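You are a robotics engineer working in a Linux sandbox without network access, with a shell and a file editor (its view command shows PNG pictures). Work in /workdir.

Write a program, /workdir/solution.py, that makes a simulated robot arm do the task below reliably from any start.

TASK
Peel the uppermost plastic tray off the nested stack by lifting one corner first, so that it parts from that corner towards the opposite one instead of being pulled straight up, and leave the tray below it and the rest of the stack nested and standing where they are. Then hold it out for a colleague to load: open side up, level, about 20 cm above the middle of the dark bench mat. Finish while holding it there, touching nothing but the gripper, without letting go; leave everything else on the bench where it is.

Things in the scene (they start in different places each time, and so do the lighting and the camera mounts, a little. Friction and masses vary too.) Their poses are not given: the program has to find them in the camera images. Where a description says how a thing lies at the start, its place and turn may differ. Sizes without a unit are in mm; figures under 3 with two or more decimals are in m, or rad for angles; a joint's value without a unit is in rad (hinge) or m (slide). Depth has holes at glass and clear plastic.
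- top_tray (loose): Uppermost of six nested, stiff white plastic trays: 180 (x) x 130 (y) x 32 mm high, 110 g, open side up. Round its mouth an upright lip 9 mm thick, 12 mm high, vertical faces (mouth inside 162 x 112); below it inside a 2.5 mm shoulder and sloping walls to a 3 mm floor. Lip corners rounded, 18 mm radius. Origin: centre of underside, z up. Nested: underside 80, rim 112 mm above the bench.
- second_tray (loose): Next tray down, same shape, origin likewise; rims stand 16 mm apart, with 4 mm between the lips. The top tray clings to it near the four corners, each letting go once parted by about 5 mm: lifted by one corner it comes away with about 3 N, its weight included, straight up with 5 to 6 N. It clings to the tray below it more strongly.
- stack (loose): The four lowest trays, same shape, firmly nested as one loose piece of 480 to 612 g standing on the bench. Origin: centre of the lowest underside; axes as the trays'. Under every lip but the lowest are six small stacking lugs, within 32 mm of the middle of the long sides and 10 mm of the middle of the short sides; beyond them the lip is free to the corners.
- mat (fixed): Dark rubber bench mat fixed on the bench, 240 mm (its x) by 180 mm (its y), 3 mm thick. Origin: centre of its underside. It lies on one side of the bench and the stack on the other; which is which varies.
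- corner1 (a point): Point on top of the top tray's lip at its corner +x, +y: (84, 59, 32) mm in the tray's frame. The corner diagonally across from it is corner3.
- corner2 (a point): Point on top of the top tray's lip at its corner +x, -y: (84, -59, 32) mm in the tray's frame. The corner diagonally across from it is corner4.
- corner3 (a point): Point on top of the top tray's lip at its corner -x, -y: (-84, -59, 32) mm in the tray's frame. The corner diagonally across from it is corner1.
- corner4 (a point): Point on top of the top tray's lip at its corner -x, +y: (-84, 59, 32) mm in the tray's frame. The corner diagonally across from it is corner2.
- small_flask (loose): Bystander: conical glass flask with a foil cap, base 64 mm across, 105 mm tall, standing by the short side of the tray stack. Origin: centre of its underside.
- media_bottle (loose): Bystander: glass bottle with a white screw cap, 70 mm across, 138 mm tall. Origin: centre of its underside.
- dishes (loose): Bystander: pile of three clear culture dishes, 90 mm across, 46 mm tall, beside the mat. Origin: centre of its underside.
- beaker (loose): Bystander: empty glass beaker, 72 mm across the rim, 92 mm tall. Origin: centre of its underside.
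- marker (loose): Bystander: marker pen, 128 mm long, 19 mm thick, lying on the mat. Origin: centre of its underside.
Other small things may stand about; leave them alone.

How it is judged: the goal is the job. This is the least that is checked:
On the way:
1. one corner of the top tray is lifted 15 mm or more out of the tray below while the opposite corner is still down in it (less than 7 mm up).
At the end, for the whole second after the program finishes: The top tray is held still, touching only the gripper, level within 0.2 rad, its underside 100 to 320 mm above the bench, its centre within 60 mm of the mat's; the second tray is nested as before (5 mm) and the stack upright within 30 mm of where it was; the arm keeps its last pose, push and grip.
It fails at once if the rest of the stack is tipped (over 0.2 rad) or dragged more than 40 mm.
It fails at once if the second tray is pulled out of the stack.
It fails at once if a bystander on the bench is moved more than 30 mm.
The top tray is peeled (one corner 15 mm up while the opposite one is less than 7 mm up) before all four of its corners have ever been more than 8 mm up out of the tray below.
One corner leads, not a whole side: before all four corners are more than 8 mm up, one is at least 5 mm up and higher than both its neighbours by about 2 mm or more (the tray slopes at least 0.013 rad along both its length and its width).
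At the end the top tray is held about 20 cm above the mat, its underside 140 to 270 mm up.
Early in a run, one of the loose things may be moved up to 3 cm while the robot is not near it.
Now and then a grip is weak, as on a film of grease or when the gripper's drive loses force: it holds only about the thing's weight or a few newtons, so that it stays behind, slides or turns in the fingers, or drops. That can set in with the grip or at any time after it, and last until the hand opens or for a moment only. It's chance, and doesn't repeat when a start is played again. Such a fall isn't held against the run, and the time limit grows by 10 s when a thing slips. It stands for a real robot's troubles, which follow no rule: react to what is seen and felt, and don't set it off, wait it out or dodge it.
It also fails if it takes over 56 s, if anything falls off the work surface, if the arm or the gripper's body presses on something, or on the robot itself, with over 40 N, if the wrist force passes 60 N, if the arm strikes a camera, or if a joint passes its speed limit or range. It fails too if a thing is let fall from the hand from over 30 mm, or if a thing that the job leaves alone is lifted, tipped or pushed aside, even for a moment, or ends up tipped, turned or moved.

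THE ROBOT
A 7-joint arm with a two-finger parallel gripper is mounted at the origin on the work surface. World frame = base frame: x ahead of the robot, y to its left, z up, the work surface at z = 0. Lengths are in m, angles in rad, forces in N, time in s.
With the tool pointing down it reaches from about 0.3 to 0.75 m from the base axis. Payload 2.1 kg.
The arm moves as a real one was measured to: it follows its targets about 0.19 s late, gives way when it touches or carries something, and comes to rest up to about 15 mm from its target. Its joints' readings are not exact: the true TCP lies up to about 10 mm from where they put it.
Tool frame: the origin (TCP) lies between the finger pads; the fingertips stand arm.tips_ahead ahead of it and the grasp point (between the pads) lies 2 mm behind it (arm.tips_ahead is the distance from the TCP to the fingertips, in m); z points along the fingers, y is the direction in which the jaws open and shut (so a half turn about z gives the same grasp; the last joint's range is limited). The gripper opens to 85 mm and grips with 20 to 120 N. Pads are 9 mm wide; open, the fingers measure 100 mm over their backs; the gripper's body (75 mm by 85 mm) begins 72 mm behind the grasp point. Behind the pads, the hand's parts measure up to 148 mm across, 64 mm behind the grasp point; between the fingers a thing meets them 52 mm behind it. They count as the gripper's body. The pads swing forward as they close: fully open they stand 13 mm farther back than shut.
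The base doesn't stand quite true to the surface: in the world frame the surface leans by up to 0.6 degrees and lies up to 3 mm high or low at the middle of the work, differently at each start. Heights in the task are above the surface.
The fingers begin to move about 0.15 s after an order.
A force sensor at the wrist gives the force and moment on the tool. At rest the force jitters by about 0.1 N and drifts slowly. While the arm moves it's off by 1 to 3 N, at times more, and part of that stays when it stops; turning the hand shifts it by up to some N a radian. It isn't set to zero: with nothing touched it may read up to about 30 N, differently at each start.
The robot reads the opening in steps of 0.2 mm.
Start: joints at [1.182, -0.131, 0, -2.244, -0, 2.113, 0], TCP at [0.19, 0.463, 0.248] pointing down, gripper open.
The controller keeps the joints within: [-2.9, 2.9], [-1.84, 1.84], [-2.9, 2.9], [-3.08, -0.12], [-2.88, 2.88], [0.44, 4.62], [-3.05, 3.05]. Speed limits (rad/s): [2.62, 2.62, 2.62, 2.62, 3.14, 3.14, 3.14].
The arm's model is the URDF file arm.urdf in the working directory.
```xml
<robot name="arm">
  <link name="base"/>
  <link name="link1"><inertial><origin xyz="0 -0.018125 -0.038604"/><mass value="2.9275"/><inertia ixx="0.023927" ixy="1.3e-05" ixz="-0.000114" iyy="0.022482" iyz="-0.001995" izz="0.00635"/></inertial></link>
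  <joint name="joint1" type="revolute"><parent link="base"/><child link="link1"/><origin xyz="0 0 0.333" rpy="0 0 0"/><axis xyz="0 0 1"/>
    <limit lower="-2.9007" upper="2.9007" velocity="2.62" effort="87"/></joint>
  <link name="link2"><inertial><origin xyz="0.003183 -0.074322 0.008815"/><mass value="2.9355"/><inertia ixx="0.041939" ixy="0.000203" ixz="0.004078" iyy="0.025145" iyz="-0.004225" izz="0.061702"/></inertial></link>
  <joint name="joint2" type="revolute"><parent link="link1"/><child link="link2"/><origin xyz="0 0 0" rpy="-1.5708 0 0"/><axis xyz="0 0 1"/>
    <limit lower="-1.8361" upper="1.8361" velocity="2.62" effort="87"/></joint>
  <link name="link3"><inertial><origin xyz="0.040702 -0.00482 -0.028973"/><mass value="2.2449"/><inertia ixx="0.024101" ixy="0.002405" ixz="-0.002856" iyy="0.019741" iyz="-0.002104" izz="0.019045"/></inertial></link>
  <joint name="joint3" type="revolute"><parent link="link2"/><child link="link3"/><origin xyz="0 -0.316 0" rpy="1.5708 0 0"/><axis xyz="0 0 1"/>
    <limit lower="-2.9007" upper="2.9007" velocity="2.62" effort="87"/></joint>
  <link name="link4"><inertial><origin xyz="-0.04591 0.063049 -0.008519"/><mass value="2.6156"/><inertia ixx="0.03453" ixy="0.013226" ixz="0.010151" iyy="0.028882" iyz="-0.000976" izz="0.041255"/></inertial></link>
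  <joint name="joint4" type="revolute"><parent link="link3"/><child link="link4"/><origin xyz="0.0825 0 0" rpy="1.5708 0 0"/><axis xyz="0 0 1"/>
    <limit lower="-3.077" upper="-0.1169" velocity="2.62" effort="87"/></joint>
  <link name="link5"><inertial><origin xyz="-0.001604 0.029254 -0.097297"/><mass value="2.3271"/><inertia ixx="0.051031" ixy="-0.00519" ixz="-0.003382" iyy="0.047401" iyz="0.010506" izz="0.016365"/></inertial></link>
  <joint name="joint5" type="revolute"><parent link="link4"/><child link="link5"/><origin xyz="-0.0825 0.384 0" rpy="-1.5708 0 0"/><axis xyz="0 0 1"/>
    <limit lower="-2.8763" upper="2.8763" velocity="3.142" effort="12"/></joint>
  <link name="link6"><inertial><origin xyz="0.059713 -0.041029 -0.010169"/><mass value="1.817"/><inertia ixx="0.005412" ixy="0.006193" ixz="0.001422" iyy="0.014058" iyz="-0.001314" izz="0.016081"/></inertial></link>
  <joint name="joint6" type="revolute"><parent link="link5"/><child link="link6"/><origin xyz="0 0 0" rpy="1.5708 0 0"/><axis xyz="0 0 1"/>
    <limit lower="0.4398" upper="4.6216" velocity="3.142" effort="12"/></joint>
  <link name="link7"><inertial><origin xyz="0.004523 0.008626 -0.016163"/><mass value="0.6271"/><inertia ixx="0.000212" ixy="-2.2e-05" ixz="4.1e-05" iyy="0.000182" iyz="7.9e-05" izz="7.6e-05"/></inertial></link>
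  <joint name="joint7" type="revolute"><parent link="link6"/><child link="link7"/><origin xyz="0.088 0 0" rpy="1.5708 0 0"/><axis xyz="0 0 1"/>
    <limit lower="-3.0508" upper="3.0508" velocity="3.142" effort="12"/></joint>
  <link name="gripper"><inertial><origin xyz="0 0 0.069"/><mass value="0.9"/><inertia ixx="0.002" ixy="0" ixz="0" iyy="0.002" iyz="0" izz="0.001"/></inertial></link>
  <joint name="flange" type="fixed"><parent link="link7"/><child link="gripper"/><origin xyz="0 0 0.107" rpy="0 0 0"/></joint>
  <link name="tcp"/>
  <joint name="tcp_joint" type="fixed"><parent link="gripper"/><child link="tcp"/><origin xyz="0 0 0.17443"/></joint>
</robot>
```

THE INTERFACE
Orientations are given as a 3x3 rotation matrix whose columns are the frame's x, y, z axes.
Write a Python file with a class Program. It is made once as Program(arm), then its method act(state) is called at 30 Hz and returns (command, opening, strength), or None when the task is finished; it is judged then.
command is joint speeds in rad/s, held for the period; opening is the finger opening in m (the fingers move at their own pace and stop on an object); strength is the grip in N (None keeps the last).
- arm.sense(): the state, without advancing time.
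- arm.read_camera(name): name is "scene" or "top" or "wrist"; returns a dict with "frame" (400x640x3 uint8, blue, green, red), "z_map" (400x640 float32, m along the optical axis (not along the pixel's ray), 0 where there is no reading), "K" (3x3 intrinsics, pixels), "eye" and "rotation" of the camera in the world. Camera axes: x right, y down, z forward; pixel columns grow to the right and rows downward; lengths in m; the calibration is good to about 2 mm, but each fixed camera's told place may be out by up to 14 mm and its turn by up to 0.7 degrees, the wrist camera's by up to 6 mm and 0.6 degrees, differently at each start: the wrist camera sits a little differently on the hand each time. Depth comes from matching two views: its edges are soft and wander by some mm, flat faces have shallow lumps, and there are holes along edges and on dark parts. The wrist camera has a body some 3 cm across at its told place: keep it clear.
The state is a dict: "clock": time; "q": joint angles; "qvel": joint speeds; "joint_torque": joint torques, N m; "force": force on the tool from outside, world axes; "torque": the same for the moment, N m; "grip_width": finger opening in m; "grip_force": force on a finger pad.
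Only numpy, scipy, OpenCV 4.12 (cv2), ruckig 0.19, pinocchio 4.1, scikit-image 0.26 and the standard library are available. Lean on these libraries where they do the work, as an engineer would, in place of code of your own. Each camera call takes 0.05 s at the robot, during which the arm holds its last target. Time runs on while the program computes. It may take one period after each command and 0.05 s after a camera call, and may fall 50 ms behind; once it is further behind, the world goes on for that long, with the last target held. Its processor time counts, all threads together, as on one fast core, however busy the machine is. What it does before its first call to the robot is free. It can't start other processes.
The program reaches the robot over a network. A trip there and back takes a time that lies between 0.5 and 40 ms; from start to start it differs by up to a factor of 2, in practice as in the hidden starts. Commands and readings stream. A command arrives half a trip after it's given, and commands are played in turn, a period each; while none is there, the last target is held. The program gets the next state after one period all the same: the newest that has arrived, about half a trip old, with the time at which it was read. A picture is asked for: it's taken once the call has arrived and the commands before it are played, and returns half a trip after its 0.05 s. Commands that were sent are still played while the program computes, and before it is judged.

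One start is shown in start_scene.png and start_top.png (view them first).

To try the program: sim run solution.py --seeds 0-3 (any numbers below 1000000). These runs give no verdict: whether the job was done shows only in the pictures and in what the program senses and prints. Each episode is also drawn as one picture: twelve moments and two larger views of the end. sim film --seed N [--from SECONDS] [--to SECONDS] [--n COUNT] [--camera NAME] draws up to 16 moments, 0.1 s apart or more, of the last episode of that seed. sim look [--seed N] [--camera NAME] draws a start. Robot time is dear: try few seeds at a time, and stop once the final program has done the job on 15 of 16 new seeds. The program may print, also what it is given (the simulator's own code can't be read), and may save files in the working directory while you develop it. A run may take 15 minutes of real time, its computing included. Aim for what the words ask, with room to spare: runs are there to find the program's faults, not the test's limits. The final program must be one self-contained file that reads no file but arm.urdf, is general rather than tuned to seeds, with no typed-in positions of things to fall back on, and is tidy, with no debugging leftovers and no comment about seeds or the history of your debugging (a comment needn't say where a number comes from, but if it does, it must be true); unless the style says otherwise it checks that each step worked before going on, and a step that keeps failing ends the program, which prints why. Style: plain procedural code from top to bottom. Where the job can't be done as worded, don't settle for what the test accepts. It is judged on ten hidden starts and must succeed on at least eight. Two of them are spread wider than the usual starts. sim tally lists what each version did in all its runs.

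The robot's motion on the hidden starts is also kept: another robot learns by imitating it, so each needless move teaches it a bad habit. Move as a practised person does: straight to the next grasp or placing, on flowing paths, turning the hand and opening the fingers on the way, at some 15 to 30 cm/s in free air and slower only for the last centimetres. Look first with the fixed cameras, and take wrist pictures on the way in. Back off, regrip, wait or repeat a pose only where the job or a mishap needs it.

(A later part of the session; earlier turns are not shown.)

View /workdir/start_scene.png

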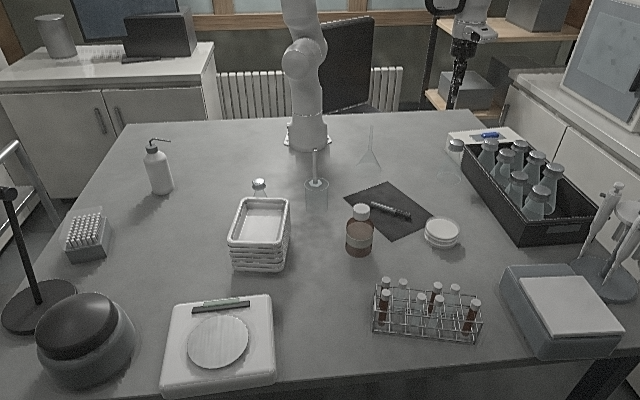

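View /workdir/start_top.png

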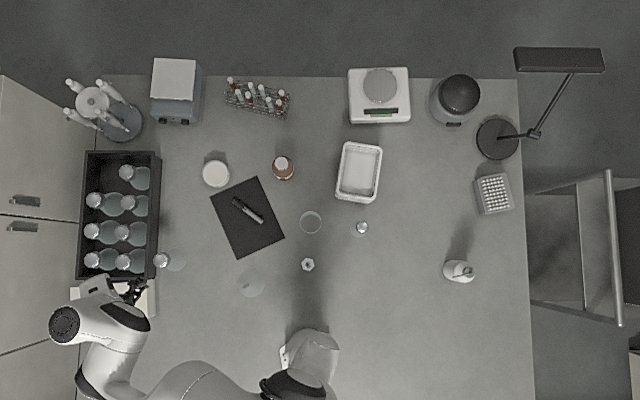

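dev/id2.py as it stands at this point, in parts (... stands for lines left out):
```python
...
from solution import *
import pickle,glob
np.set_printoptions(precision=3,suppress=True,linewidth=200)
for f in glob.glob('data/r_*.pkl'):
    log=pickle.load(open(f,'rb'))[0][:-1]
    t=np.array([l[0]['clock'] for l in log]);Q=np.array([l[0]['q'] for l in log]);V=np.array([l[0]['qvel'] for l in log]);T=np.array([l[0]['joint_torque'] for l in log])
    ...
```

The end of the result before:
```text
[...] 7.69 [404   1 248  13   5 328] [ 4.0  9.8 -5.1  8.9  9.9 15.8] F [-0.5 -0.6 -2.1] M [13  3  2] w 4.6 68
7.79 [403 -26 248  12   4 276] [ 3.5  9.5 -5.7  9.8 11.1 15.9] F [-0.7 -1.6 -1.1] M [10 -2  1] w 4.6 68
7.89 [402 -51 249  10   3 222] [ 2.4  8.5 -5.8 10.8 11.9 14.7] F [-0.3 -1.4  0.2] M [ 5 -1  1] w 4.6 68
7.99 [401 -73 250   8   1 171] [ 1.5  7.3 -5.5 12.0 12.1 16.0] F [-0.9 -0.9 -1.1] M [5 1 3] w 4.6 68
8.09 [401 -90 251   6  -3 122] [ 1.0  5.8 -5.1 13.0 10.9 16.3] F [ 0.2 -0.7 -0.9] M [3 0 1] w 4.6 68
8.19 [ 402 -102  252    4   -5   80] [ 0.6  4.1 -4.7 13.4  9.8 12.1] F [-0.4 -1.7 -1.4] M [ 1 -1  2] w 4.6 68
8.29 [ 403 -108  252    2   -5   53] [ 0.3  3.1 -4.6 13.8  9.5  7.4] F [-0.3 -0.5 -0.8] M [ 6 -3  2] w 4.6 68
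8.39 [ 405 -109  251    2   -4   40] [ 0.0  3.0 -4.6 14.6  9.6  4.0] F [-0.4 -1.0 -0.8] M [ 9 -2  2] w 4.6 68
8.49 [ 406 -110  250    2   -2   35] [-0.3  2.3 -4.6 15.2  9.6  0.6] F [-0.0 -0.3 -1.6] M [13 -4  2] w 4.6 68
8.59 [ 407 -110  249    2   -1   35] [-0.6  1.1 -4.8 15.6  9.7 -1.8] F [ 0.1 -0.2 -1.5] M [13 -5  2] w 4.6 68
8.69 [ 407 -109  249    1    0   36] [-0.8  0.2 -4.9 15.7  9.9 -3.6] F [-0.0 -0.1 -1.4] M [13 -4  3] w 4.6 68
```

```bash
cd /workdir; cp $(ls -t pics/film_*_9.png | head -1) pics/a.png; python3 - <<'E'
import pickle,glob,numpy as np
d=pickle.load(open(sorted(glob.glob('data/s_*.pkl'))[0],'rb'))['scene']
for u,v in((155,141),(160,153),(168,192)):
    r=d['rotation']@np.linalg.inv(d['K'])@[u,v,1];print(d['eye']+r*(0.315-d['eye'][0])/r[0])
E
```

View /workdir/pics/a.png

```text
[ 0.315      -0.46811573  0.20262521]
[ 0.315      -0.46325508  0.16316892]
[ 0.315      -0.47060199  0.02348546]
```

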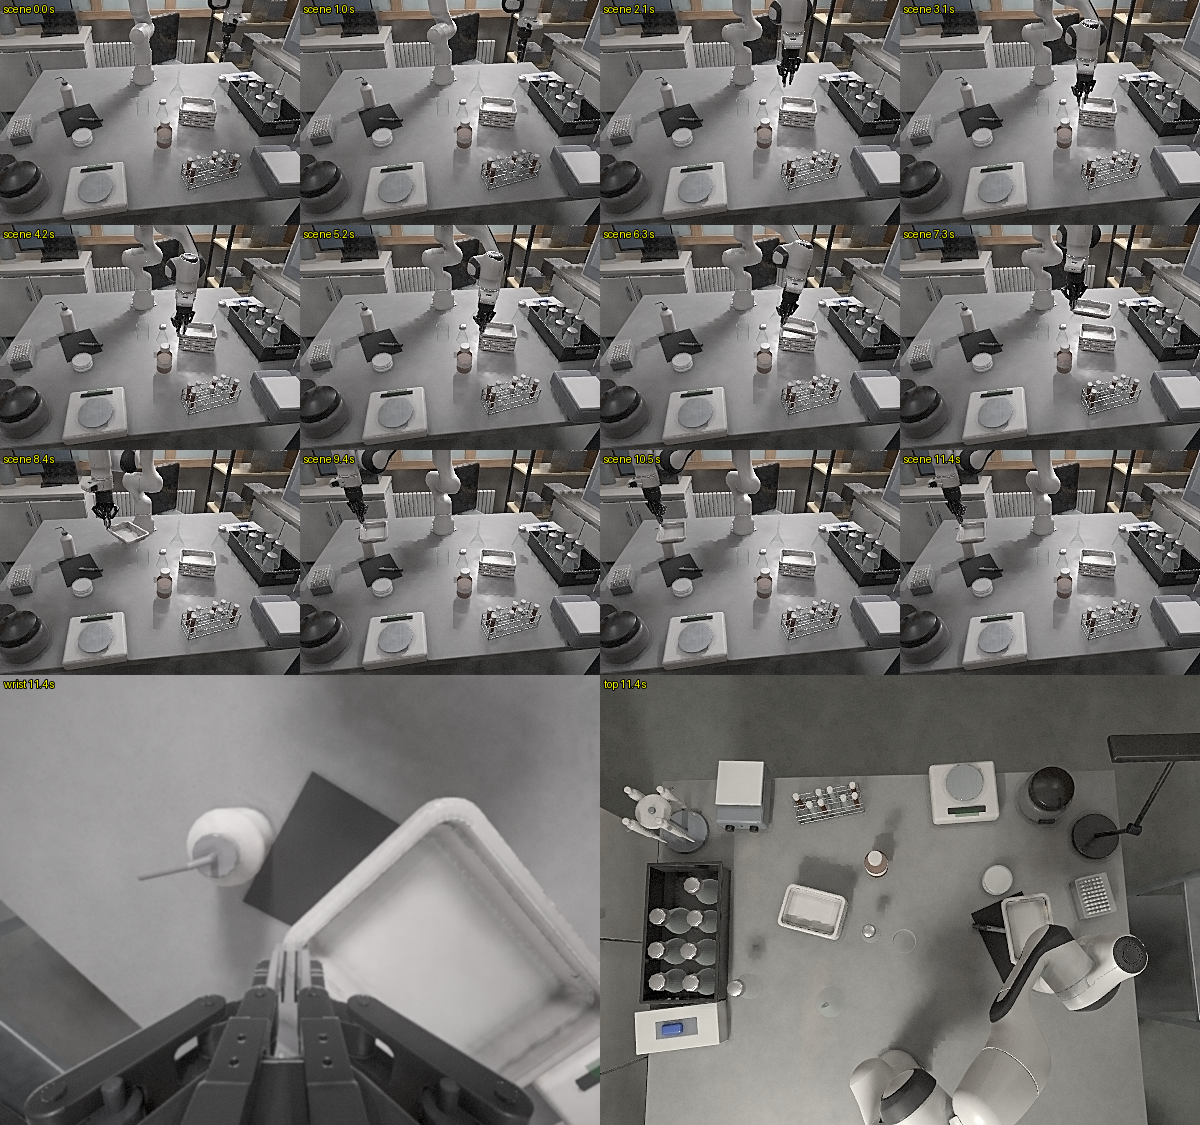

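```bash
cd /workdir; cp solution.py dev/v1.py; python3 - <<'E'
s=open('solution.py').read()
def cut(a,b,new):
    global s
    i=s.index(a);j=s.index(b) if b else len(s);s=s[:i]+new+s[j:]
s=s.replace("from scipy.optimize","from scipy import ndimage\nfrom scipy.optimize")
s=s.replace("HOLD_HEIGHT = 0.21\n","HOLD_HEIGHT = 0.215\nTRAVEL_HEIGHT = 0.25\nRIM_SEEN = 0.4  # share of the rim that must be seen for a fitted tray to be believed\nATTEMPTS = 5\n")
s=s.replace('''    """A step cannot be completed."""
''','''    """The job cannot be completed."""


class Mishap(Exception):
    """A step went wrong in a way that a fresh grip may put right."""
''')
cut("def raised","def wrap",'''def raised(frame, height):
    return pin.SE3(frame.rotation, frame.translation + height * UP)


def facing(normal):
    """The smallest rotation that takes the vertical to a direction."""
    return pin.Quaternion.FromTwoVectors(UP, normal).matrix()


''')
s=s.replace("lean = pin.Quaternion.FromTwoVectors(UP, -frame.rotation[:, 2]).matrix()","lean = facing(-frame.rotation[:, 2])")
s=s.replace('''def forward(q):''','''def out_of(frame, points):
    return points @ frame.rotation.T + frame.translation


def apart(a, b):
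    """Horizontal distance between points."""
    return np.linalg.norm(a[..., :2] - b[..., :2], axis=-1)


def forward(q):''')
cut("def cloud","def fit_tray",'''def told_frame(shot):
    return pin.SE3(np.array(shot["rotation"], float), np.array(shot["eye"], float))


def point_image(shot, camera, stride=1):
    """The 3-D point at each pixel of a depth picture, NaN where there is no reading."""
    depth = shot["z_map"][::stride, ::stride]
    v, u = np.indices(depth.shape) * stride
    pixels = np.dstack([u, v, np.ones_like(u)]) * np.where(depth > 0, depth, np.nan)[..., None]
    return pixels @ (camera.rotation @ np.linalg.inv(shot["K"])).T + camera.translation


def cloud(image):
    return image[np.isfinite(image[..., 2])]


def bench_image(shot):
    """A fixed camera's points within the plan view, with z measured from the plane of the bench."""
    image = point_image(shot, told_frame(shot))
    cells = (image[..., :2] - MAP_ORIGIN) / CELL
    image[~((cells > 0) & (cells + 1 < MAP_SHAPE)).all(axis=-1)] = np.nan
    low = image[np.abs(image[..., 2]) < 0.05][::7]
    basis = np.column_stack([low[:, :2], np.ones(len(low))])
    plane = np.array([0, 0, np.median(low[:, 2])])
    for tolerance in (0.02, 0.01, 0.006):
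        near = np.abs(basis @ plane - low[:, 2]) < tolerance
        plane = np.linalg.lstsq(basis[near], low[near, 2], rcond=None)[0]
    image[..., 2] -= image[..., :2] @ plane[:2] + plane[2]
    return image


def match_shape(xy, shape, yaws):
    """Level frame at which a flat shape, given by its signed distance, best covers plan points.

    The score is 1 if the points fill the shape and leave a band round it empty.
    """
    best, best_score = pin.SE3.Identity(), 0.0
    if len(xy) < 50:
        return best, best_score
    origin = xy.min(axis=0) - 10 * CELL
    cells = np.round((xy - origin) / CELL).astype(int)
    plan = np.zeros(cells.max(axis=0) + 11, np.float32)
    plan[tuple(cells.T)] = 1
    grid = np.moveaxis(np.mgrid[-35:36, -35:36], 0, -1) * CELL
    for yaw in yaws:
        distance = shape(grid @ yaw_matrix(yaw)[:2, :2])
        inside, around = distance < 0, (distance > 0.004) & (distance < 0.025)
        template = inside / inside.sum() - around / around.sum()
        score = cv2.filter2D(plan, -1, template.astype(np.float32), borderType=cv2.BORDER_CONSTANT)
        if score.max() > best_score:
            centre = origin + CELL * np.array(np.unravel_index(score.argmax(), score.shape))
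            best, best_score = pin.SE3(yaw_matrix(yaw), np.r_[centre, 0]), score.max()
    return best, best_score


def find_stack(points, yaws):
    """Rough frame of the nested top tray, and its score, from the stack's plan view."""
    at_height = np.abs(points[:, 2] - NESTED_HEIGHT - TRAY_HEIGHT / 2) < TRAY_HEIGHT
    frame, score = match_shape(points[at_height, :2], outline_distance, yaws)
    return raised(frame, NESTED_HEIGHT), score


def find_mat(shot):
    """Centre of the dark rectangle of the mat's size on the bench, and its score."""
    rays = into(told_frame(shot), np.dstack([MAP_XY, np.zeros(MAP_SHAPE)])) @ shot["K"].T
    pixels = (rays[..., :2] / rays[..., 2:]).astype(np.float32)
    grey = cv2.remap(cv2.cvtColor(shot["frame"], cv2.COLOR_BGR2GRAY), pixels, None, cv2.INTER_LINEAR)
    depth = cv2.remap(shot["z_map"], pixels, None, cv2.INTER_NEAREST)
    flat = (depth == 0) | (np.abs(depth - rays[..., 2]) < 0.06)
    dark = MAP_XY[flat & (grey < 0.55 * np.median(grey))]
    frame, score = match_shape(dark, lambda xy: (np.abs(xy) - MAT_SIZE / 2).max(axis=-1), ANY_YAW)
    return frame.translation, score


def find_obstacles(points, tray, mat):
    """Points of whatever stands on the bench, but for the top tray; depth holes count as glassware."""
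    unseen = np.ones(MAP_SHAPE, bool)
    unseen[tuple(np.round((points[:, :2] - MAP_ORIGIN) / CELL).astype(int).T)] = False
    labels, _ = ndimage.label(unseen, np.ones((3, 3)))
    sizes = np.bincount(labels.ravel())[labels]
    holes = MAP_XY[unseen & (sizes > np.where(apart(MAP_XY, mat) < 0.15, 60, 4))]
    things = points[(points[:, 2] > 0.02) & (points[:, 2] < 0.22)]
    in_stack = outline_distance(into(tray, things)[:, :2]) < 0.025
    things[in_stack, 2] = np.minimum(things[in_stack, 2], NESTED_HEIGHT)
    return np.vstack([things, np.column_stack([holes, np.full(len(holes), 0.07)])])


def level_patches(image):
    """Frames on the flat, upward-facing patches of a wrist view that could be a tray's floor."""
    known = np.isfinite(image[..., 2])
    weight = cv2.GaussianBlur(known.astype(float), (0, 0), 1.5)
    smooth = cv2.GaussianBlur(np.nan_to_num(image), (0, 0), 1.5) / (weight[..., None] + 1e-9)
    normals = np.cross(*np.gradient(smooth, axis=(0, 1)))
    normals /= np.linalg.norm(normals, axis=-1, keepdims=True) + 1e-12
    agreement = np.linalg.norm(cv2.blur(normals, (5, 5)), axis=-1)
    labels, _ = ndimage.label(known & (agreement > 0.985))
    for label in np.flatnonzero(np.bincount(labels.ravel())[1:] > 200) + 1:
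        patch = image[labels == label]
        variances, axes = np.linalg.eigh(np.cov(patch.T))
        normal = axes[:, 0] * np.sign(axes[2, 0])
        if normal[2] > 0.7 and variances[1] > 0.01 ** 2 and variances[2] < 0.055 ** 2:
            yield pin.SE3(facing(normal), patch.mean(axis=0))


def find_trays(image):
    """Frames of the trays lying open side up in a wrist view: a flat floor with a rim above it."""
    points = cloud(image)
    for patch in level_patches(image):
        underside = patch * raised(pin.SE3.Identity(), -PROFILE[0, 1])
        local = into(underside, points)
        rim = local[(np.abs(local[:, 2] - TRAY_HEIGHT) < 0.007) & (np.linalg.norm(local, axis=1) < 0.17)]
        frame, score = match_shape(rim[:, :2], lambda xy: np.abs(outline_distance(xy) + LIP / 2) - LIP / 2, ANY_YAW)
        if score > 0.25:
            tray, seen = fit_tray(points, underside * frame)
            if seen > RIM_SEEN:
                yield tray


def find_newcomer(before, after):
    """Points of the largest low thing that has appeared between two pictures of a fixed camera."""
    image = bench_image(after)
    risen = (image[..., 2] - bench_image(before)[..., 2] > 0.01) & (image[..., 2] < 0.16)
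    labels, _ = ndimage.label(ndimage.binary_opening(risen, np.ones((3, 3))), np.ones((3, 3)))
    return image[labels == np.bincount(labels.ravel(), minlength=2)[1:].argmax() + 1]


''')
s=s.replace("MAP_SHAPE = (160, 280)\n","MAP_SHAPE = (160, 280)\nMAP_XY = np.moveaxis(np.indices(MAP_SHAPE), 0, -1) * CELL + MAP_ORIGIN\nANY_YAW = np.arange(0, np.pi, np.pi / 24)\n")
s=s.replace("points = cloud(shot, mount)","points = cloud(point_image(shot, mount))")
cut("def wrist_view","# ---------------------------------------------------------------- moving",'''def wrist_view(robot):
    """The wrist camera's world points, without those on the hand, and the TCP frame at that time."""
    shot = robot.arm.read_camera("wrist")
    hand = told_frame(shot) * robot.told_mount.inverse()
    image = point_image(shot, robot.mount, stride=2)
    x, y, z = np.abs(image[..., 0]), np.abs(image[..., 1]), image[..., 2]
    fingers = (x < 0.012) & (y < robot.state["grip_width"] / 2 + 0.014) & (z < 0.022)
    body = (x < 0.045) & (y < 0.08) & (z < -0.02)
    image[fingers | body] = np.nan
    return out_of(hand, image), hand


''')
s=s.replace('''to a hand pose; True once the path ends."""
    path = robot.path
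    path.target_position = goal
''','''to a hand pose (None: to rest); True at its end."""
    path = robot.path
    path.control_interface = ruckig.ControlInterface.Velocity if goal is None else ruckig.ControlInterface.Position
    if goal is not None:
        path.target_position = goal
''').replace("def tick(robot, goal, speed, turn_speed):","def tick(robot, goal=None, speed=FAST):").replace("[turn_speed] * 3","[1.2] * 3")
s=s.replace("ATTEMPTS = 5","FAST, SLOW = 0.25, 0.045\nATTEMPTS = 5")
cut("def glide","# ---------------------------------------------------------------- the job",'''def felt(robot):
    """Force on the tool beyond the reading taken just before the grip."""
    return robot.state["force"] - robot.tare


def glide(robot, goal, speed=FAST, blend=0.0, interrupt=lambda: False):
    """Move to a hand pose, or hand over to the next move a blend short of it; False if interrupted."""
    while not interrupt():
        ended = yield from tick(robot, goal, speed)
        if ended or np.linalg.norm((robot.pose - goal) * [1, 1, 1, 0.05, 0.05, 0.05]) < blend:
            return True
    return False


def settle(robot, tolerance):
    """Come to rest and let the hand catch up with its path; False if it does not get there."""
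    while not (yield from tick(robot)):
        pass
    for _ in range(24):
        if np.linalg.norm(forward(robot.state["q"]).translation - robot.pose[:3]) < tolerance:
            return True
        yield from tick(robot)
    return False


def ease_off(robot):
    """Stop pressing: bring the path back to where the hand is."""
    yield from glide(robot, hand_pose(forward(robot.state["q"]), robot.pose[5]))


def travel(robot, goal, height, blend):
    """Move to a height above a hand pose, over the top of everything on the bench."""
    if robot.pose[2] < TRAVEL_HEIGHT - 0.03:
        yield from glide(robot, np.r_[robot.pose[:2], TRAVEL_HEIGHT, robot.pose[3:]], blend=0.03)
    yield from glide(robot, np.r_[goal[:2], height, goal[3:]], blend=blend)


''')
s=s.replace("    robot.opening = OPENING\n","    robot.opening, robot.grip = OPENING, None\n")
cut("def survey","class Program",'''def survey(robot):
    """Find the top tray, the mat and the obstacles with the fixed cameras."""
    shots = {name: robot.arm.read_camera(name) for name in ("top", "scene")}
    for shot in shots.values():
        points = cloud(bench_image(shot))
        tray, tray_score = find_stack(points, ANY_YAW)
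        mat, mat_score = find_mat(shot)
        if tray_score > 0.55 and mat_score > 0.5:
            return SimpleNamespace(nest=tray, nest_is_rough=True, peeled=False, mat=mat, shots=shots,
                                   obstacles=find_obstacles(points, tray, mat))
    raise Failure("neither fixed camera shows both the stack and the mat")


def corner_grip(robot, corner, side):
    """TCP frame, in the tray's frame, that pinches the lip across a rounded corner."""
    outward = np.r_[corner, 0] / np.sqrt(2)
    point = np.r_[corner * ARC_CENTRE, TRAY_HEIGHT - GRIP_DEPTH + robot.arm.tips_ahead]
    axes = np.column_stack([np.cross(UP, side * outward), side * outward, -UP])
    return pin.SE3(axes, point + outward * (ARC_RADIUS - LIP / 2))


def grip_pose(tray, grip, back=0.0):
    """Hand pose for a grip on a tray, or a distance back from it along the fingers."""
    hand = tray * raised(grip, back)
    return hand_pose(hand, bearing(hand.translation))


def clearance(robot, hand, obstacles):
    """Sideways room between the half-open hand and the obstacles that reach up to its fingertips."""
    x, y, z = into(hand, obstacles).T
    behind = robot.arm.tips_ahead - z
    half_x = np.interp(behind, [0, 0.07, 0.085, 0.13, 0.15], [0.008, 0.02, 0.04, 0.045, 0.1])
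    half_y = np.interp(behind, [0, 0.03, 0.07], [0.025, 0.04, 0.07])
    room = np.hypot(np.maximum(np.abs(x) - half_x, 0), np.maximum(np.abs(y) - half_y, 0))
    room -= 0.05 * (obstacles[:, 2] > 0.155)  # a tall bottle's thin spout does not show in depth
    return np.sort(np.where(behind > -0.012, room, 1.0))[8]


def choose_grip(robot, tray, obstacles):
    """The corner grip with room round the hand, an easy reach and little turning of the wrist."""
    obstacles = obstacles[outline_distance(into(tray, obstacles)[:, :2]) > 0.01]
    options = []
    for sx, sy, side in product((1, -1), repeat=3):
        grip = corner_grip(robot, np.array([sx, sy]), side)
        pose = grip_pose(tray, grip)
        wrist, reach = bearing(pose) - pose[5], np.linalg.norm(pose[:2])
        room = clearance(robot, tray * grip, obstacles)
        if room > 0.008 and abs(wrist) < 2.5 and 0.27 < reach < 0.76:
            cost = (40 * max(0.05 - room, 0) + 0.3 * abs(wrist - robot.state["q"][6]) + apart(pose, robot.pose)
                    + 3 * reach + 20 * max(0.38 - reach, 0))
            options.append((cost, grip))
    if not options:
        raise Failure("no corner of the tray can be reached without touching something else")
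    return min(options, key=lambda option: option[0])[1]


def look_again(robot, tray):
    tray, seen = fit_tray(cloud(wrist_view(robot)[0]), tray)
    if seen < RIM_SEEN:
        raise Mishap("the tray is not where it was seen")
    return tray


def reach_corner(robot, bench, tray, grip):
    """Bring the open fingers astride the lip, refining the tray's frame on the way in."""
    above = grip_pose(tray, grip, 0.04)
    if apart(above, robot.pose) > 0.03 or abs(above[5] - robot.pose[5]) > 0.3:
        yield from travel(robot, above, max(TRAVEL_HEIGHT, above[2] + 0.05), blend=0.025)
    if bench.nest_is_rough:
        points = cloud(wrist_view(robot)[0])
        points = points[apart(points, tray.translation) < 0.17]
        closer, score = find_stack(points, bearing(tray.rotation[:, 0]) + np.linspace(-0.3, 0.3, 7))
        if score > 0.4:
            tray, _ = fit_tray(points, closer)
    yield from glide(robot, grip_pose(tray, grip, 0.04), 0.2, blend=0.012)
    tray = look_again(robot, tray)
    yield from glide(robot, grip_pose(tray, grip, 0.014), SLOW, blend=0.005)
    robot.tare = np.array(robot.state["force"])
    tray = look_again(robot, tray)
    if bench.nest_is_rough:
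        bench.nest, bench.nest_is_rough = tray, False

    free = yield from glide(robot, grip_pose(tray, grip), SLOW, interrupt=lambda: felt(robot)[2] > 5)
    if not (free and (yield from settle(robot, 0.0022))):
        raise Mishap("the fingers did not get astride the lip")
    return tray


def grip_is_firm(robot):
    """The pads give under load, so a firm pinch reads less than the lip's thickness."""
    return 0.0015 < robot.state["grip_width"] < LIP and robot.state["grip_force"] > GRIP_FORCE / 3


def pinch(robot, grip):
    robot.opening = 0.0
    widths = []
    for _ in range(45):
        yield from tick(robot)
        widths.append(robot.state["grip_width"])
        if len(widths) > 8 and widths[-1] < 2 * LIP and widths[-3] - widths[-1] < 0.0003:
            break
    if not grip_is_firm(robot):
        raise Mishap("the fingers did not close firmly on the lip")
    robot.grip = robot.first_grip = grip
    robot.width = widths[-1]


def check_hold(robot):
    """See how the tray now sits in the fingers, and return its frame if it is still well held."""
    image, hand = wrist_view(robot)
    tray, seen = fit_tray(cloud(image), hand * robot.grip.inverse())
    tips = robot.arm.tips_ahead * UP
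    for tray in [tray] if seen > RIM_SEEN else find_trays(image):
        grip = tray.inverse() * hand
        slid = grip.act(tips) - robot.first_grip.act(tips)
        if np.linalg.norm(slid) < 0.025:
            robot.grip, robot.width = grip, robot.state["grip_width"]
            if grip_is_firm(robot) and slid[2] < 0.005 and tilt(robot.first_grip.inverse() * grip) < 0.4:
                return tray
    raise Mishap("the tray slipped")


def carry(robot, tray, speed=FAST, blend=0.0, pull_limit=np.inf):
    """Move the held tray to a frame, stopping to look whenever the grip feels different."""
    def snagged():
        return -felt(robot)[2] > pull_limit

    def disturbed():
        return snagged() or not grip_is_firm(robot) or abs(robot.state["grip_width"] - robot.width) > 0.0009

    while not (yield from glide(robot, grip_pose(tray, robot.grip), speed, blend, disturbed)):
        if snagged():
            yield from ease_off(robot)
            raise Mishap("more than one tray's weight and cling hangs on the fingers")
        yield from settle(robot, 0.01)
        check_hold(robot)


def peel(robot, tray):
    """Hinge the tray up about the corner opposite the grip, and check that it parted that way."""
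    near = np.r_[robot.grip.translation[:2], 0]
    pivot = -near + (TRAY_HEIGHT - NEST_PITCH) * UP
    turn = pin.exp3(PEEL_ANGLE * np.cross(near, UP) / np.linalg.norm(near))
    hinged = tray * pin.SE3(turn, pivot - turn @ pivot)
    yield from carry(robot, hinged, 0.035, blend=0.002, pull_limit=7)
    corners = np.array([near, -near]) + TRAY_HEIGHT * UP
    near_up, far_up = into(tray, out_of(check_hold(robot), corners))[:, 2] - TRAY_HEIGHT
    print(f"Peel: gripped corner {near_up * 1000:+.0f} mm, opposite corner {far_up * 1000:+.0f} mm")
    if near_up < 0.016 or far_up > 0.007:
        raise Mishap("the tray did not part from one corner")
    return hinged


def level_frame(tray, place, height):
    """Level tray frame above a place, turned as the arm's swing there would turn it."""
    yaw = bearing(tray.rotation[:, 0]) + bearing(place) - bearing(tray.translation)
    return pin.SE3(yaw_matrix(yaw), np.r_[place[:2], height])


def hold_frame(robot, tray, mat):
    """Tray frame above the mat, turned no more than it takes to keep the hand in easy reach."""
    def awkwardness(turn):
        pose = grip_pose(unturned * turn, robot.grip)
        return (50 * max(abs(np.linalg.norm(pose[:2]) - 0.52) - 0.19, 0)
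                + 10 * max(abs(bearing(pose) - pose[5]) - 2.5, 0) + abs(bearing(turn.rotation[:, 0])))

    unturned = level_frame(tray, mat, HOLD_HEIGHT)
    return unturned * min((pin.SE3(yaw_matrix(a), np.zeros(3)) for a in np.linspace(-1, 1, 11)), key=awkwardness)


def hold_out(robot, tray, mat):
    """Lift the tray clear, levelling it on the way, and hold it above the mat."""
    yield from carry(robot, raised(tray, 0.035), 0.07, blend=0.012, pull_limit=7)
    yield from carry(robot, level_frame(tray, tray.translation, HOLD_HEIGHT), 0.2, blend=0.025)
    goal = hold_frame(robot, check_hold(robot), mat)
    for _ in range(4):
        yield from carry(robot, goal)
        yield from settle(robot, 0.003)
        tray = check_hold(robot)
        if tilt(tray) < 0.06 and np.linalg.norm(tray.translation - goal.translation) < 0.015:
            print(f"Holding the tray {tray.translation[2] * 1000:.0f} mm up over the mat, {tilt(tray):.3f} rad off level")
            return
    raise Mishap("the tray does not stay level in the fingers")


def clear_place(bench, near):
    """The nearest place within easy reach where the bench has room for the tray."""
    free = apart(MAP_XY, bench.mat) > 0.12
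    free[tuple(np.round((bench.obstacles[:, :2] - MAP_ORIGIN) / CELL).astype(int).T)] = False
    room = ndimage.distance_transform_edt(free) * CELL
    room[np.abs(np.linalg.norm(MAP_XY, axis=-1) - 0.53) > 0.15] = 0
    if room.max() < 0.115:
        raise Failure("the grip is failing and there is no room to set the tray down")
    places = MAP_XY[room >= min(room.max(), 0.14)]
    return places[apart(places, near).argmin()]


def set_down(robot, bench):
    """Lower a badly held tray into the stack if it is still over it, else on to clear bench."""
    def dropped():
        return robot.state["grip_width"] < 0.0015

    tray = hand_frame(robot.pose) * robot.first_grip.inverse()
    if apart(tray.translation, bench.nest.translation) < 0.025:
        rest = bench.nest
    elif tray.translation[2] < 0.06:
        rest = level_frame(tray, tray.translation, 0.0)
    else:
        rest = level_frame(tray, clear_place(bench, tray.translation), 0.0)
        over = grip_pose(raised(rest, HOLD_HEIGHT + 0.1), robot.first_grip)
        yield from glide(robot, np.r_[robot.pose[:2], over[2], robot.pose[3:]], blend=0.04, interrupt=dropped)
        yield from glide(robot, over, blend=0.02, interrupt=dropped)
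    rim = np.array(list(product((-0.085, 0.085), (-0.06, 0.06), (0.0,))))
    droop = -out_of(robot.first_grip * robot.grip.inverse(), rim)[:, 2].min()
    above = grip_pose(rest, robot.first_grip, 0.04 + droop)
    if robot.pose[2] > above[2]:
        yield from glide(robot, above, 0.15, blend=0.01, interrupt=dropped)
    yield from glide(robot, grip_pose(rest, robot.first_grip), SLOW, interrupt=lambda: dropped() or felt(robot)[2] > 6)
    yield from ease_off(robot) if felt(robot)[2] > 6 else settle(robot, 0.004)


def let_go(robot):
    """Open the fingers and draw them back clear of the lip."""
    robot.opening, robot.grip = OPENING, None
    for _ in range(30):
        if robot.state["grip_width"] > 0.7 * OPENING:
            break
        yield from tick(robot)
    clear = hand_frame(robot.pose) * raised(pin.SE3.Identity(), -0.04)
    yield from glide(robot, hand_pose(clear, robot.pose[5]), 0.15)


def spot_top_tray(robot, bench):
    """The top tray's frame, if the wrist camera shows it; the second tray is told apart by its height."""
    for tray in find_trays(wrist_view(robot)[0]):
        offset = into(bench.nest, tray.translation)
        if bench.nest_is_rough or np.linalg.norm(offset[:2]) > 0.04 or offset[2] > -NEST_PITCH / 2:
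            return tray
    return None


def find_top_tray_again(robot, bench):
    """Look under the hand, then wherever the fixed cameras show something new, then at the stack."""
    tray = spot_top_tray(robot, bench)
    if tray is not None:
        return tray
    news = [find_newcomer(before, robot.arm.read_camera(name)) for name, before in bench.shots.items()]
    places = [points.mean(axis=0) for points in sorted(news, key=len, reverse=True) if len(points) > 60]
    for place in places + [bench.nest.translation]:
        angle, reach = bearing(place), np.clip(np.linalg.norm(place[:2]) + 0.05, 0.35, 0.68)
        yield from travel(robot, np.r_[yaw_matrix(angle)[:, 0] * reach, 0, 0, angle], TRAVEL_HEIGHT, blend=0.0)
        tray = spot_top_tray(robot, bench)
        if tray is not None:
            return tray
    raise Failure("the top tray is not to be seen lying open side up within reach")


def job(robot):
    start_up(robot)
    bench = survey(robot)
    tray = bench.nest
    for tries_left in reversed(range(ATTEMPTS)):
        try:
            grip = choose_grip(robot, tray, bench.obstacles)
            tray = yield from reach_corner(robot, bench, tray, grip)
            yield from pinch(robot, grip)
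            offset = bench.nest.inverse() * tray
            if np.linalg.norm(offset.translation[:2]) < 0.04 and abs(offset.translation[2]) < 0.008:
                tray = yield from peel(robot, tray)
            yield from hold_out(robot, tray, bench.mat)
            return
        except Mishap as mishap:
            print(f"At {robot.state['clock']:.1f} s {mishap}")
        if robot.grip is not None and robot.state["grip_width"] > 0.0015:
            yield from set_down(robot, bench)
        yield from let_go(robot)
        if tries_left:
            tray = yield from find_top_tray_again(robot, bench)
    raise Failure(f"no good hold on the tray in {ATTEMPTS} tries")


''')
s=s.replace(" peeled=False,","")
open('solution.py','w').write(s)
E
cat > dev/t2.py <<'E'
import sys;sys.path.insert(0,'.')
from solution import *
import pickle,glob,time
np.set_printoptions(precision=3,suppress=True,linewidth=200)
ims=[]
for f in sorted(glob.glob('data/s_*.pkl')):
    d=pickle.load(open(f,'rb'));r=SimpleNamespace(arm=SimpleNamespace(read_camera=lambda n:d[n],tips_ahead=.017),state=d['st'])
    t=time.time();start_up(r);b=survey(r);g=choose_grip(r,b.nest,b.obstacles);t=time.time()-t
    st,sc=find_stack(cloud(bench_image(d['scene'])),ANY_YAW);m,ms=find_mat(d['scene']);r.grip=g
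    print('%.2f'%t,b.nest.translation[:2],b.mat[:2],'%.2f'%find_mat(d['top'])[1],'scene',st.translation[:2],m[:2],np.array([sc,ms]),'room %.3f'%clearance(r,b.nest*g,b.obstacles),grip_pose(hold_frame(r,b.nest,b.mat),g),clear_place(b,np.array([.5,0])))
    im=np.zeros(MAP_SHAPE,np.uint8);im[tuple(np.round((b.obstacles[:,:2]-MAP_ORIGIN)/CELL).astype(int).T)]=60+b.obstacles[:,2]*850;ims.append(im[::-1,::-1])
cv2.imwrite('pics/a.png',cv2.resize(np.vstack([np.hstack(ims[i:i+3]) for i in range(0,12,3)]),None,fx=2,fy=2,interpolation=0))
for f in sorted(glob.glob('data/r_*.pkl'))[:5]:
    log,S,m,tm=pickle.load(open(f,'rb'));o=[]
    for n,t,c in S[3:]:
        if n!='wrist':continue
        r=SimpleNamespace(arm=SimpleNamespace(read_camera=lambda n:c),state={'grip_width':.03},mount=pin.SE3(m),told_mount=pin.SE3(tm))
        t=time.time();T=list(find_trays(wrist_view(r)[0]));o.append(([round(float(x.translation[2]),3) for x in T],round(time.time()-t,2)))
    print(o)
E
python3 dev/t2.py
```

View /workdir/pics/a.png

```text
0.25 [ 0.471 -0.343] [0.445 0.21 ] 0.97 scene [0.836 0.463] [0.4   0.215] [0.83  0.881] room 0.064 [0.347 0.225 0.255 0.    0.    1.594] [ 0.275 -0.265]
0.23 [ 0.553 -0.306] [0.43  0.325] 0.95 scene [0.835 0.478] [0.41 0.33] [0.841 0.843] room 0.233 [0.365 0.4   0.255 0.    0.    0.891] [ 0.375 -0.135]
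0.20 [0.459 0.249] [ 0.395 -0.205] 0.91 scene [0.832 0.469] [ 0.41  -0.195] [0.819 0.717] room 0.090 [ 0.406 -0.106  0.255  0.     0.     0.072] [ 0.64  -0.115]
0.21 [0.596 0.156] [ 0.42  -0.315] 0.92 scene [0.611 0.13 ] [ 0.445 -0.335] [0.83  0.862] room 0.103 [ 0.385 -0.222  0.255  0.     0.     0.541] [ 0.1  -0.63]
0.22 [ 0.503 -0.333] [0.485 0.155] 0.94 scene [0.831 0.47 ] [0.465 0.155] [0.832 0.564] room 0.115 [0.433 0.24  0.255 0.    0.    0.371] [ 0.275 -0.265]
0.22 [ 0.404 -0.31 ] [0.495 0.265] 0.93 scene [0.832 0.47 ] [0.495 0.275] [0.828 0.886] room 0.159 [0.396 0.276 0.255 0.    0.    1.278] [ 0.555 -0.15 ]
0.21 [0.518 0.237] [ 0.415 -0.23 ] 0.93 scene [0.83 0.48] [ 0.65  -0.635] [0.831 0.33 ] room 0.145 [ 0.409 -0.131  0.255  0.     0.     0.243] [ 0.165 -0.345]
0.20 [0.442 0.328] [ 0.44  -0.185] 0.93 scene [0.835 0.462] [ 0.44  -0.195] [0.831 0.881] room 0.154 [ 0.342 -0.168  0.255  0.     0.    -1.56 ] [0.575 0.135]
0.20 [ 0.547 -0.125] [0.545 0.155] 0.96 scene [0.836 0.467] [0.565 0.155] [0.757 0.859] room 0.207 [0.446 0.162 0.255 0.    0.    1.68 ] [ 0.34 -0.17]
0.21 [0.512 0.242] [ 0.415 -0.375] 0.95 scene [0.832 0.473] [ 0.4  -0.37] [0.808 0.86 ] room 0.155 [ 0.488 -0.308  0.255  0.     0.    -0.652] [ 0.57  -0.115]
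0.23 [ 0.561 -0.206] [0.345 0.305] 0.91 scene [0.83  0.461] [0.355 0.29 ] [0.838 0.598] room 0.132 [0.246 0.294 0.255 0.    0.    1.862] [ 0.355 -0.155]
0.21 [ 0.571 -0.219] [0.435 0.22 ] 0.94 scene [ 0.577 -0.209] [0.435 0.23 ] [0.871 0.896] room 0.108 [0.435 0.121 0.255 0.    0.    0.181] [ 0.43 -0.43]
[([], 0.03), ([0.082], 0.07), ([0.082], 0.09), ([0.082], 0.06), ([0.093], 0.07), ([0.113], 0.09), ([0.208], 0.13), ([0.208], 0.09)]
[([0.082], 0.09), ([0.081], 0.07), ([0.081], 0.1), ([0.081], 0.07), ([0.095], 0.07), ([0.111], 0.07), ([0.21], 0.1), ([0.208], 0.09)]
[([0.083], 0.09), ([0.082], 0.06), ([0.082], 0.06), ([0.082], 0.07), ([0.096], 0.07), ([0.114], 0.07), ([0.209, 0.067], 0.2), ([0.209, 0.067], 0.21)]
[([0.089], 0.08), ([0.087], 0.08), ([0.087], 0.08), ([0.087], 0.08), ([0.101], 0.07), ([0.115], 0.07), ([0.208], 0.07), ([0.208], 0.07)]
[([0.083], 0.08), ([0.082], 0.07), ([0.082], 0.1), ([0.082], 0.07), ([0.096], 0.07), ([0.114], 0.07), ([0.209, 0.059], 0.13), ([0.21, 0.059], 0.13)]
```

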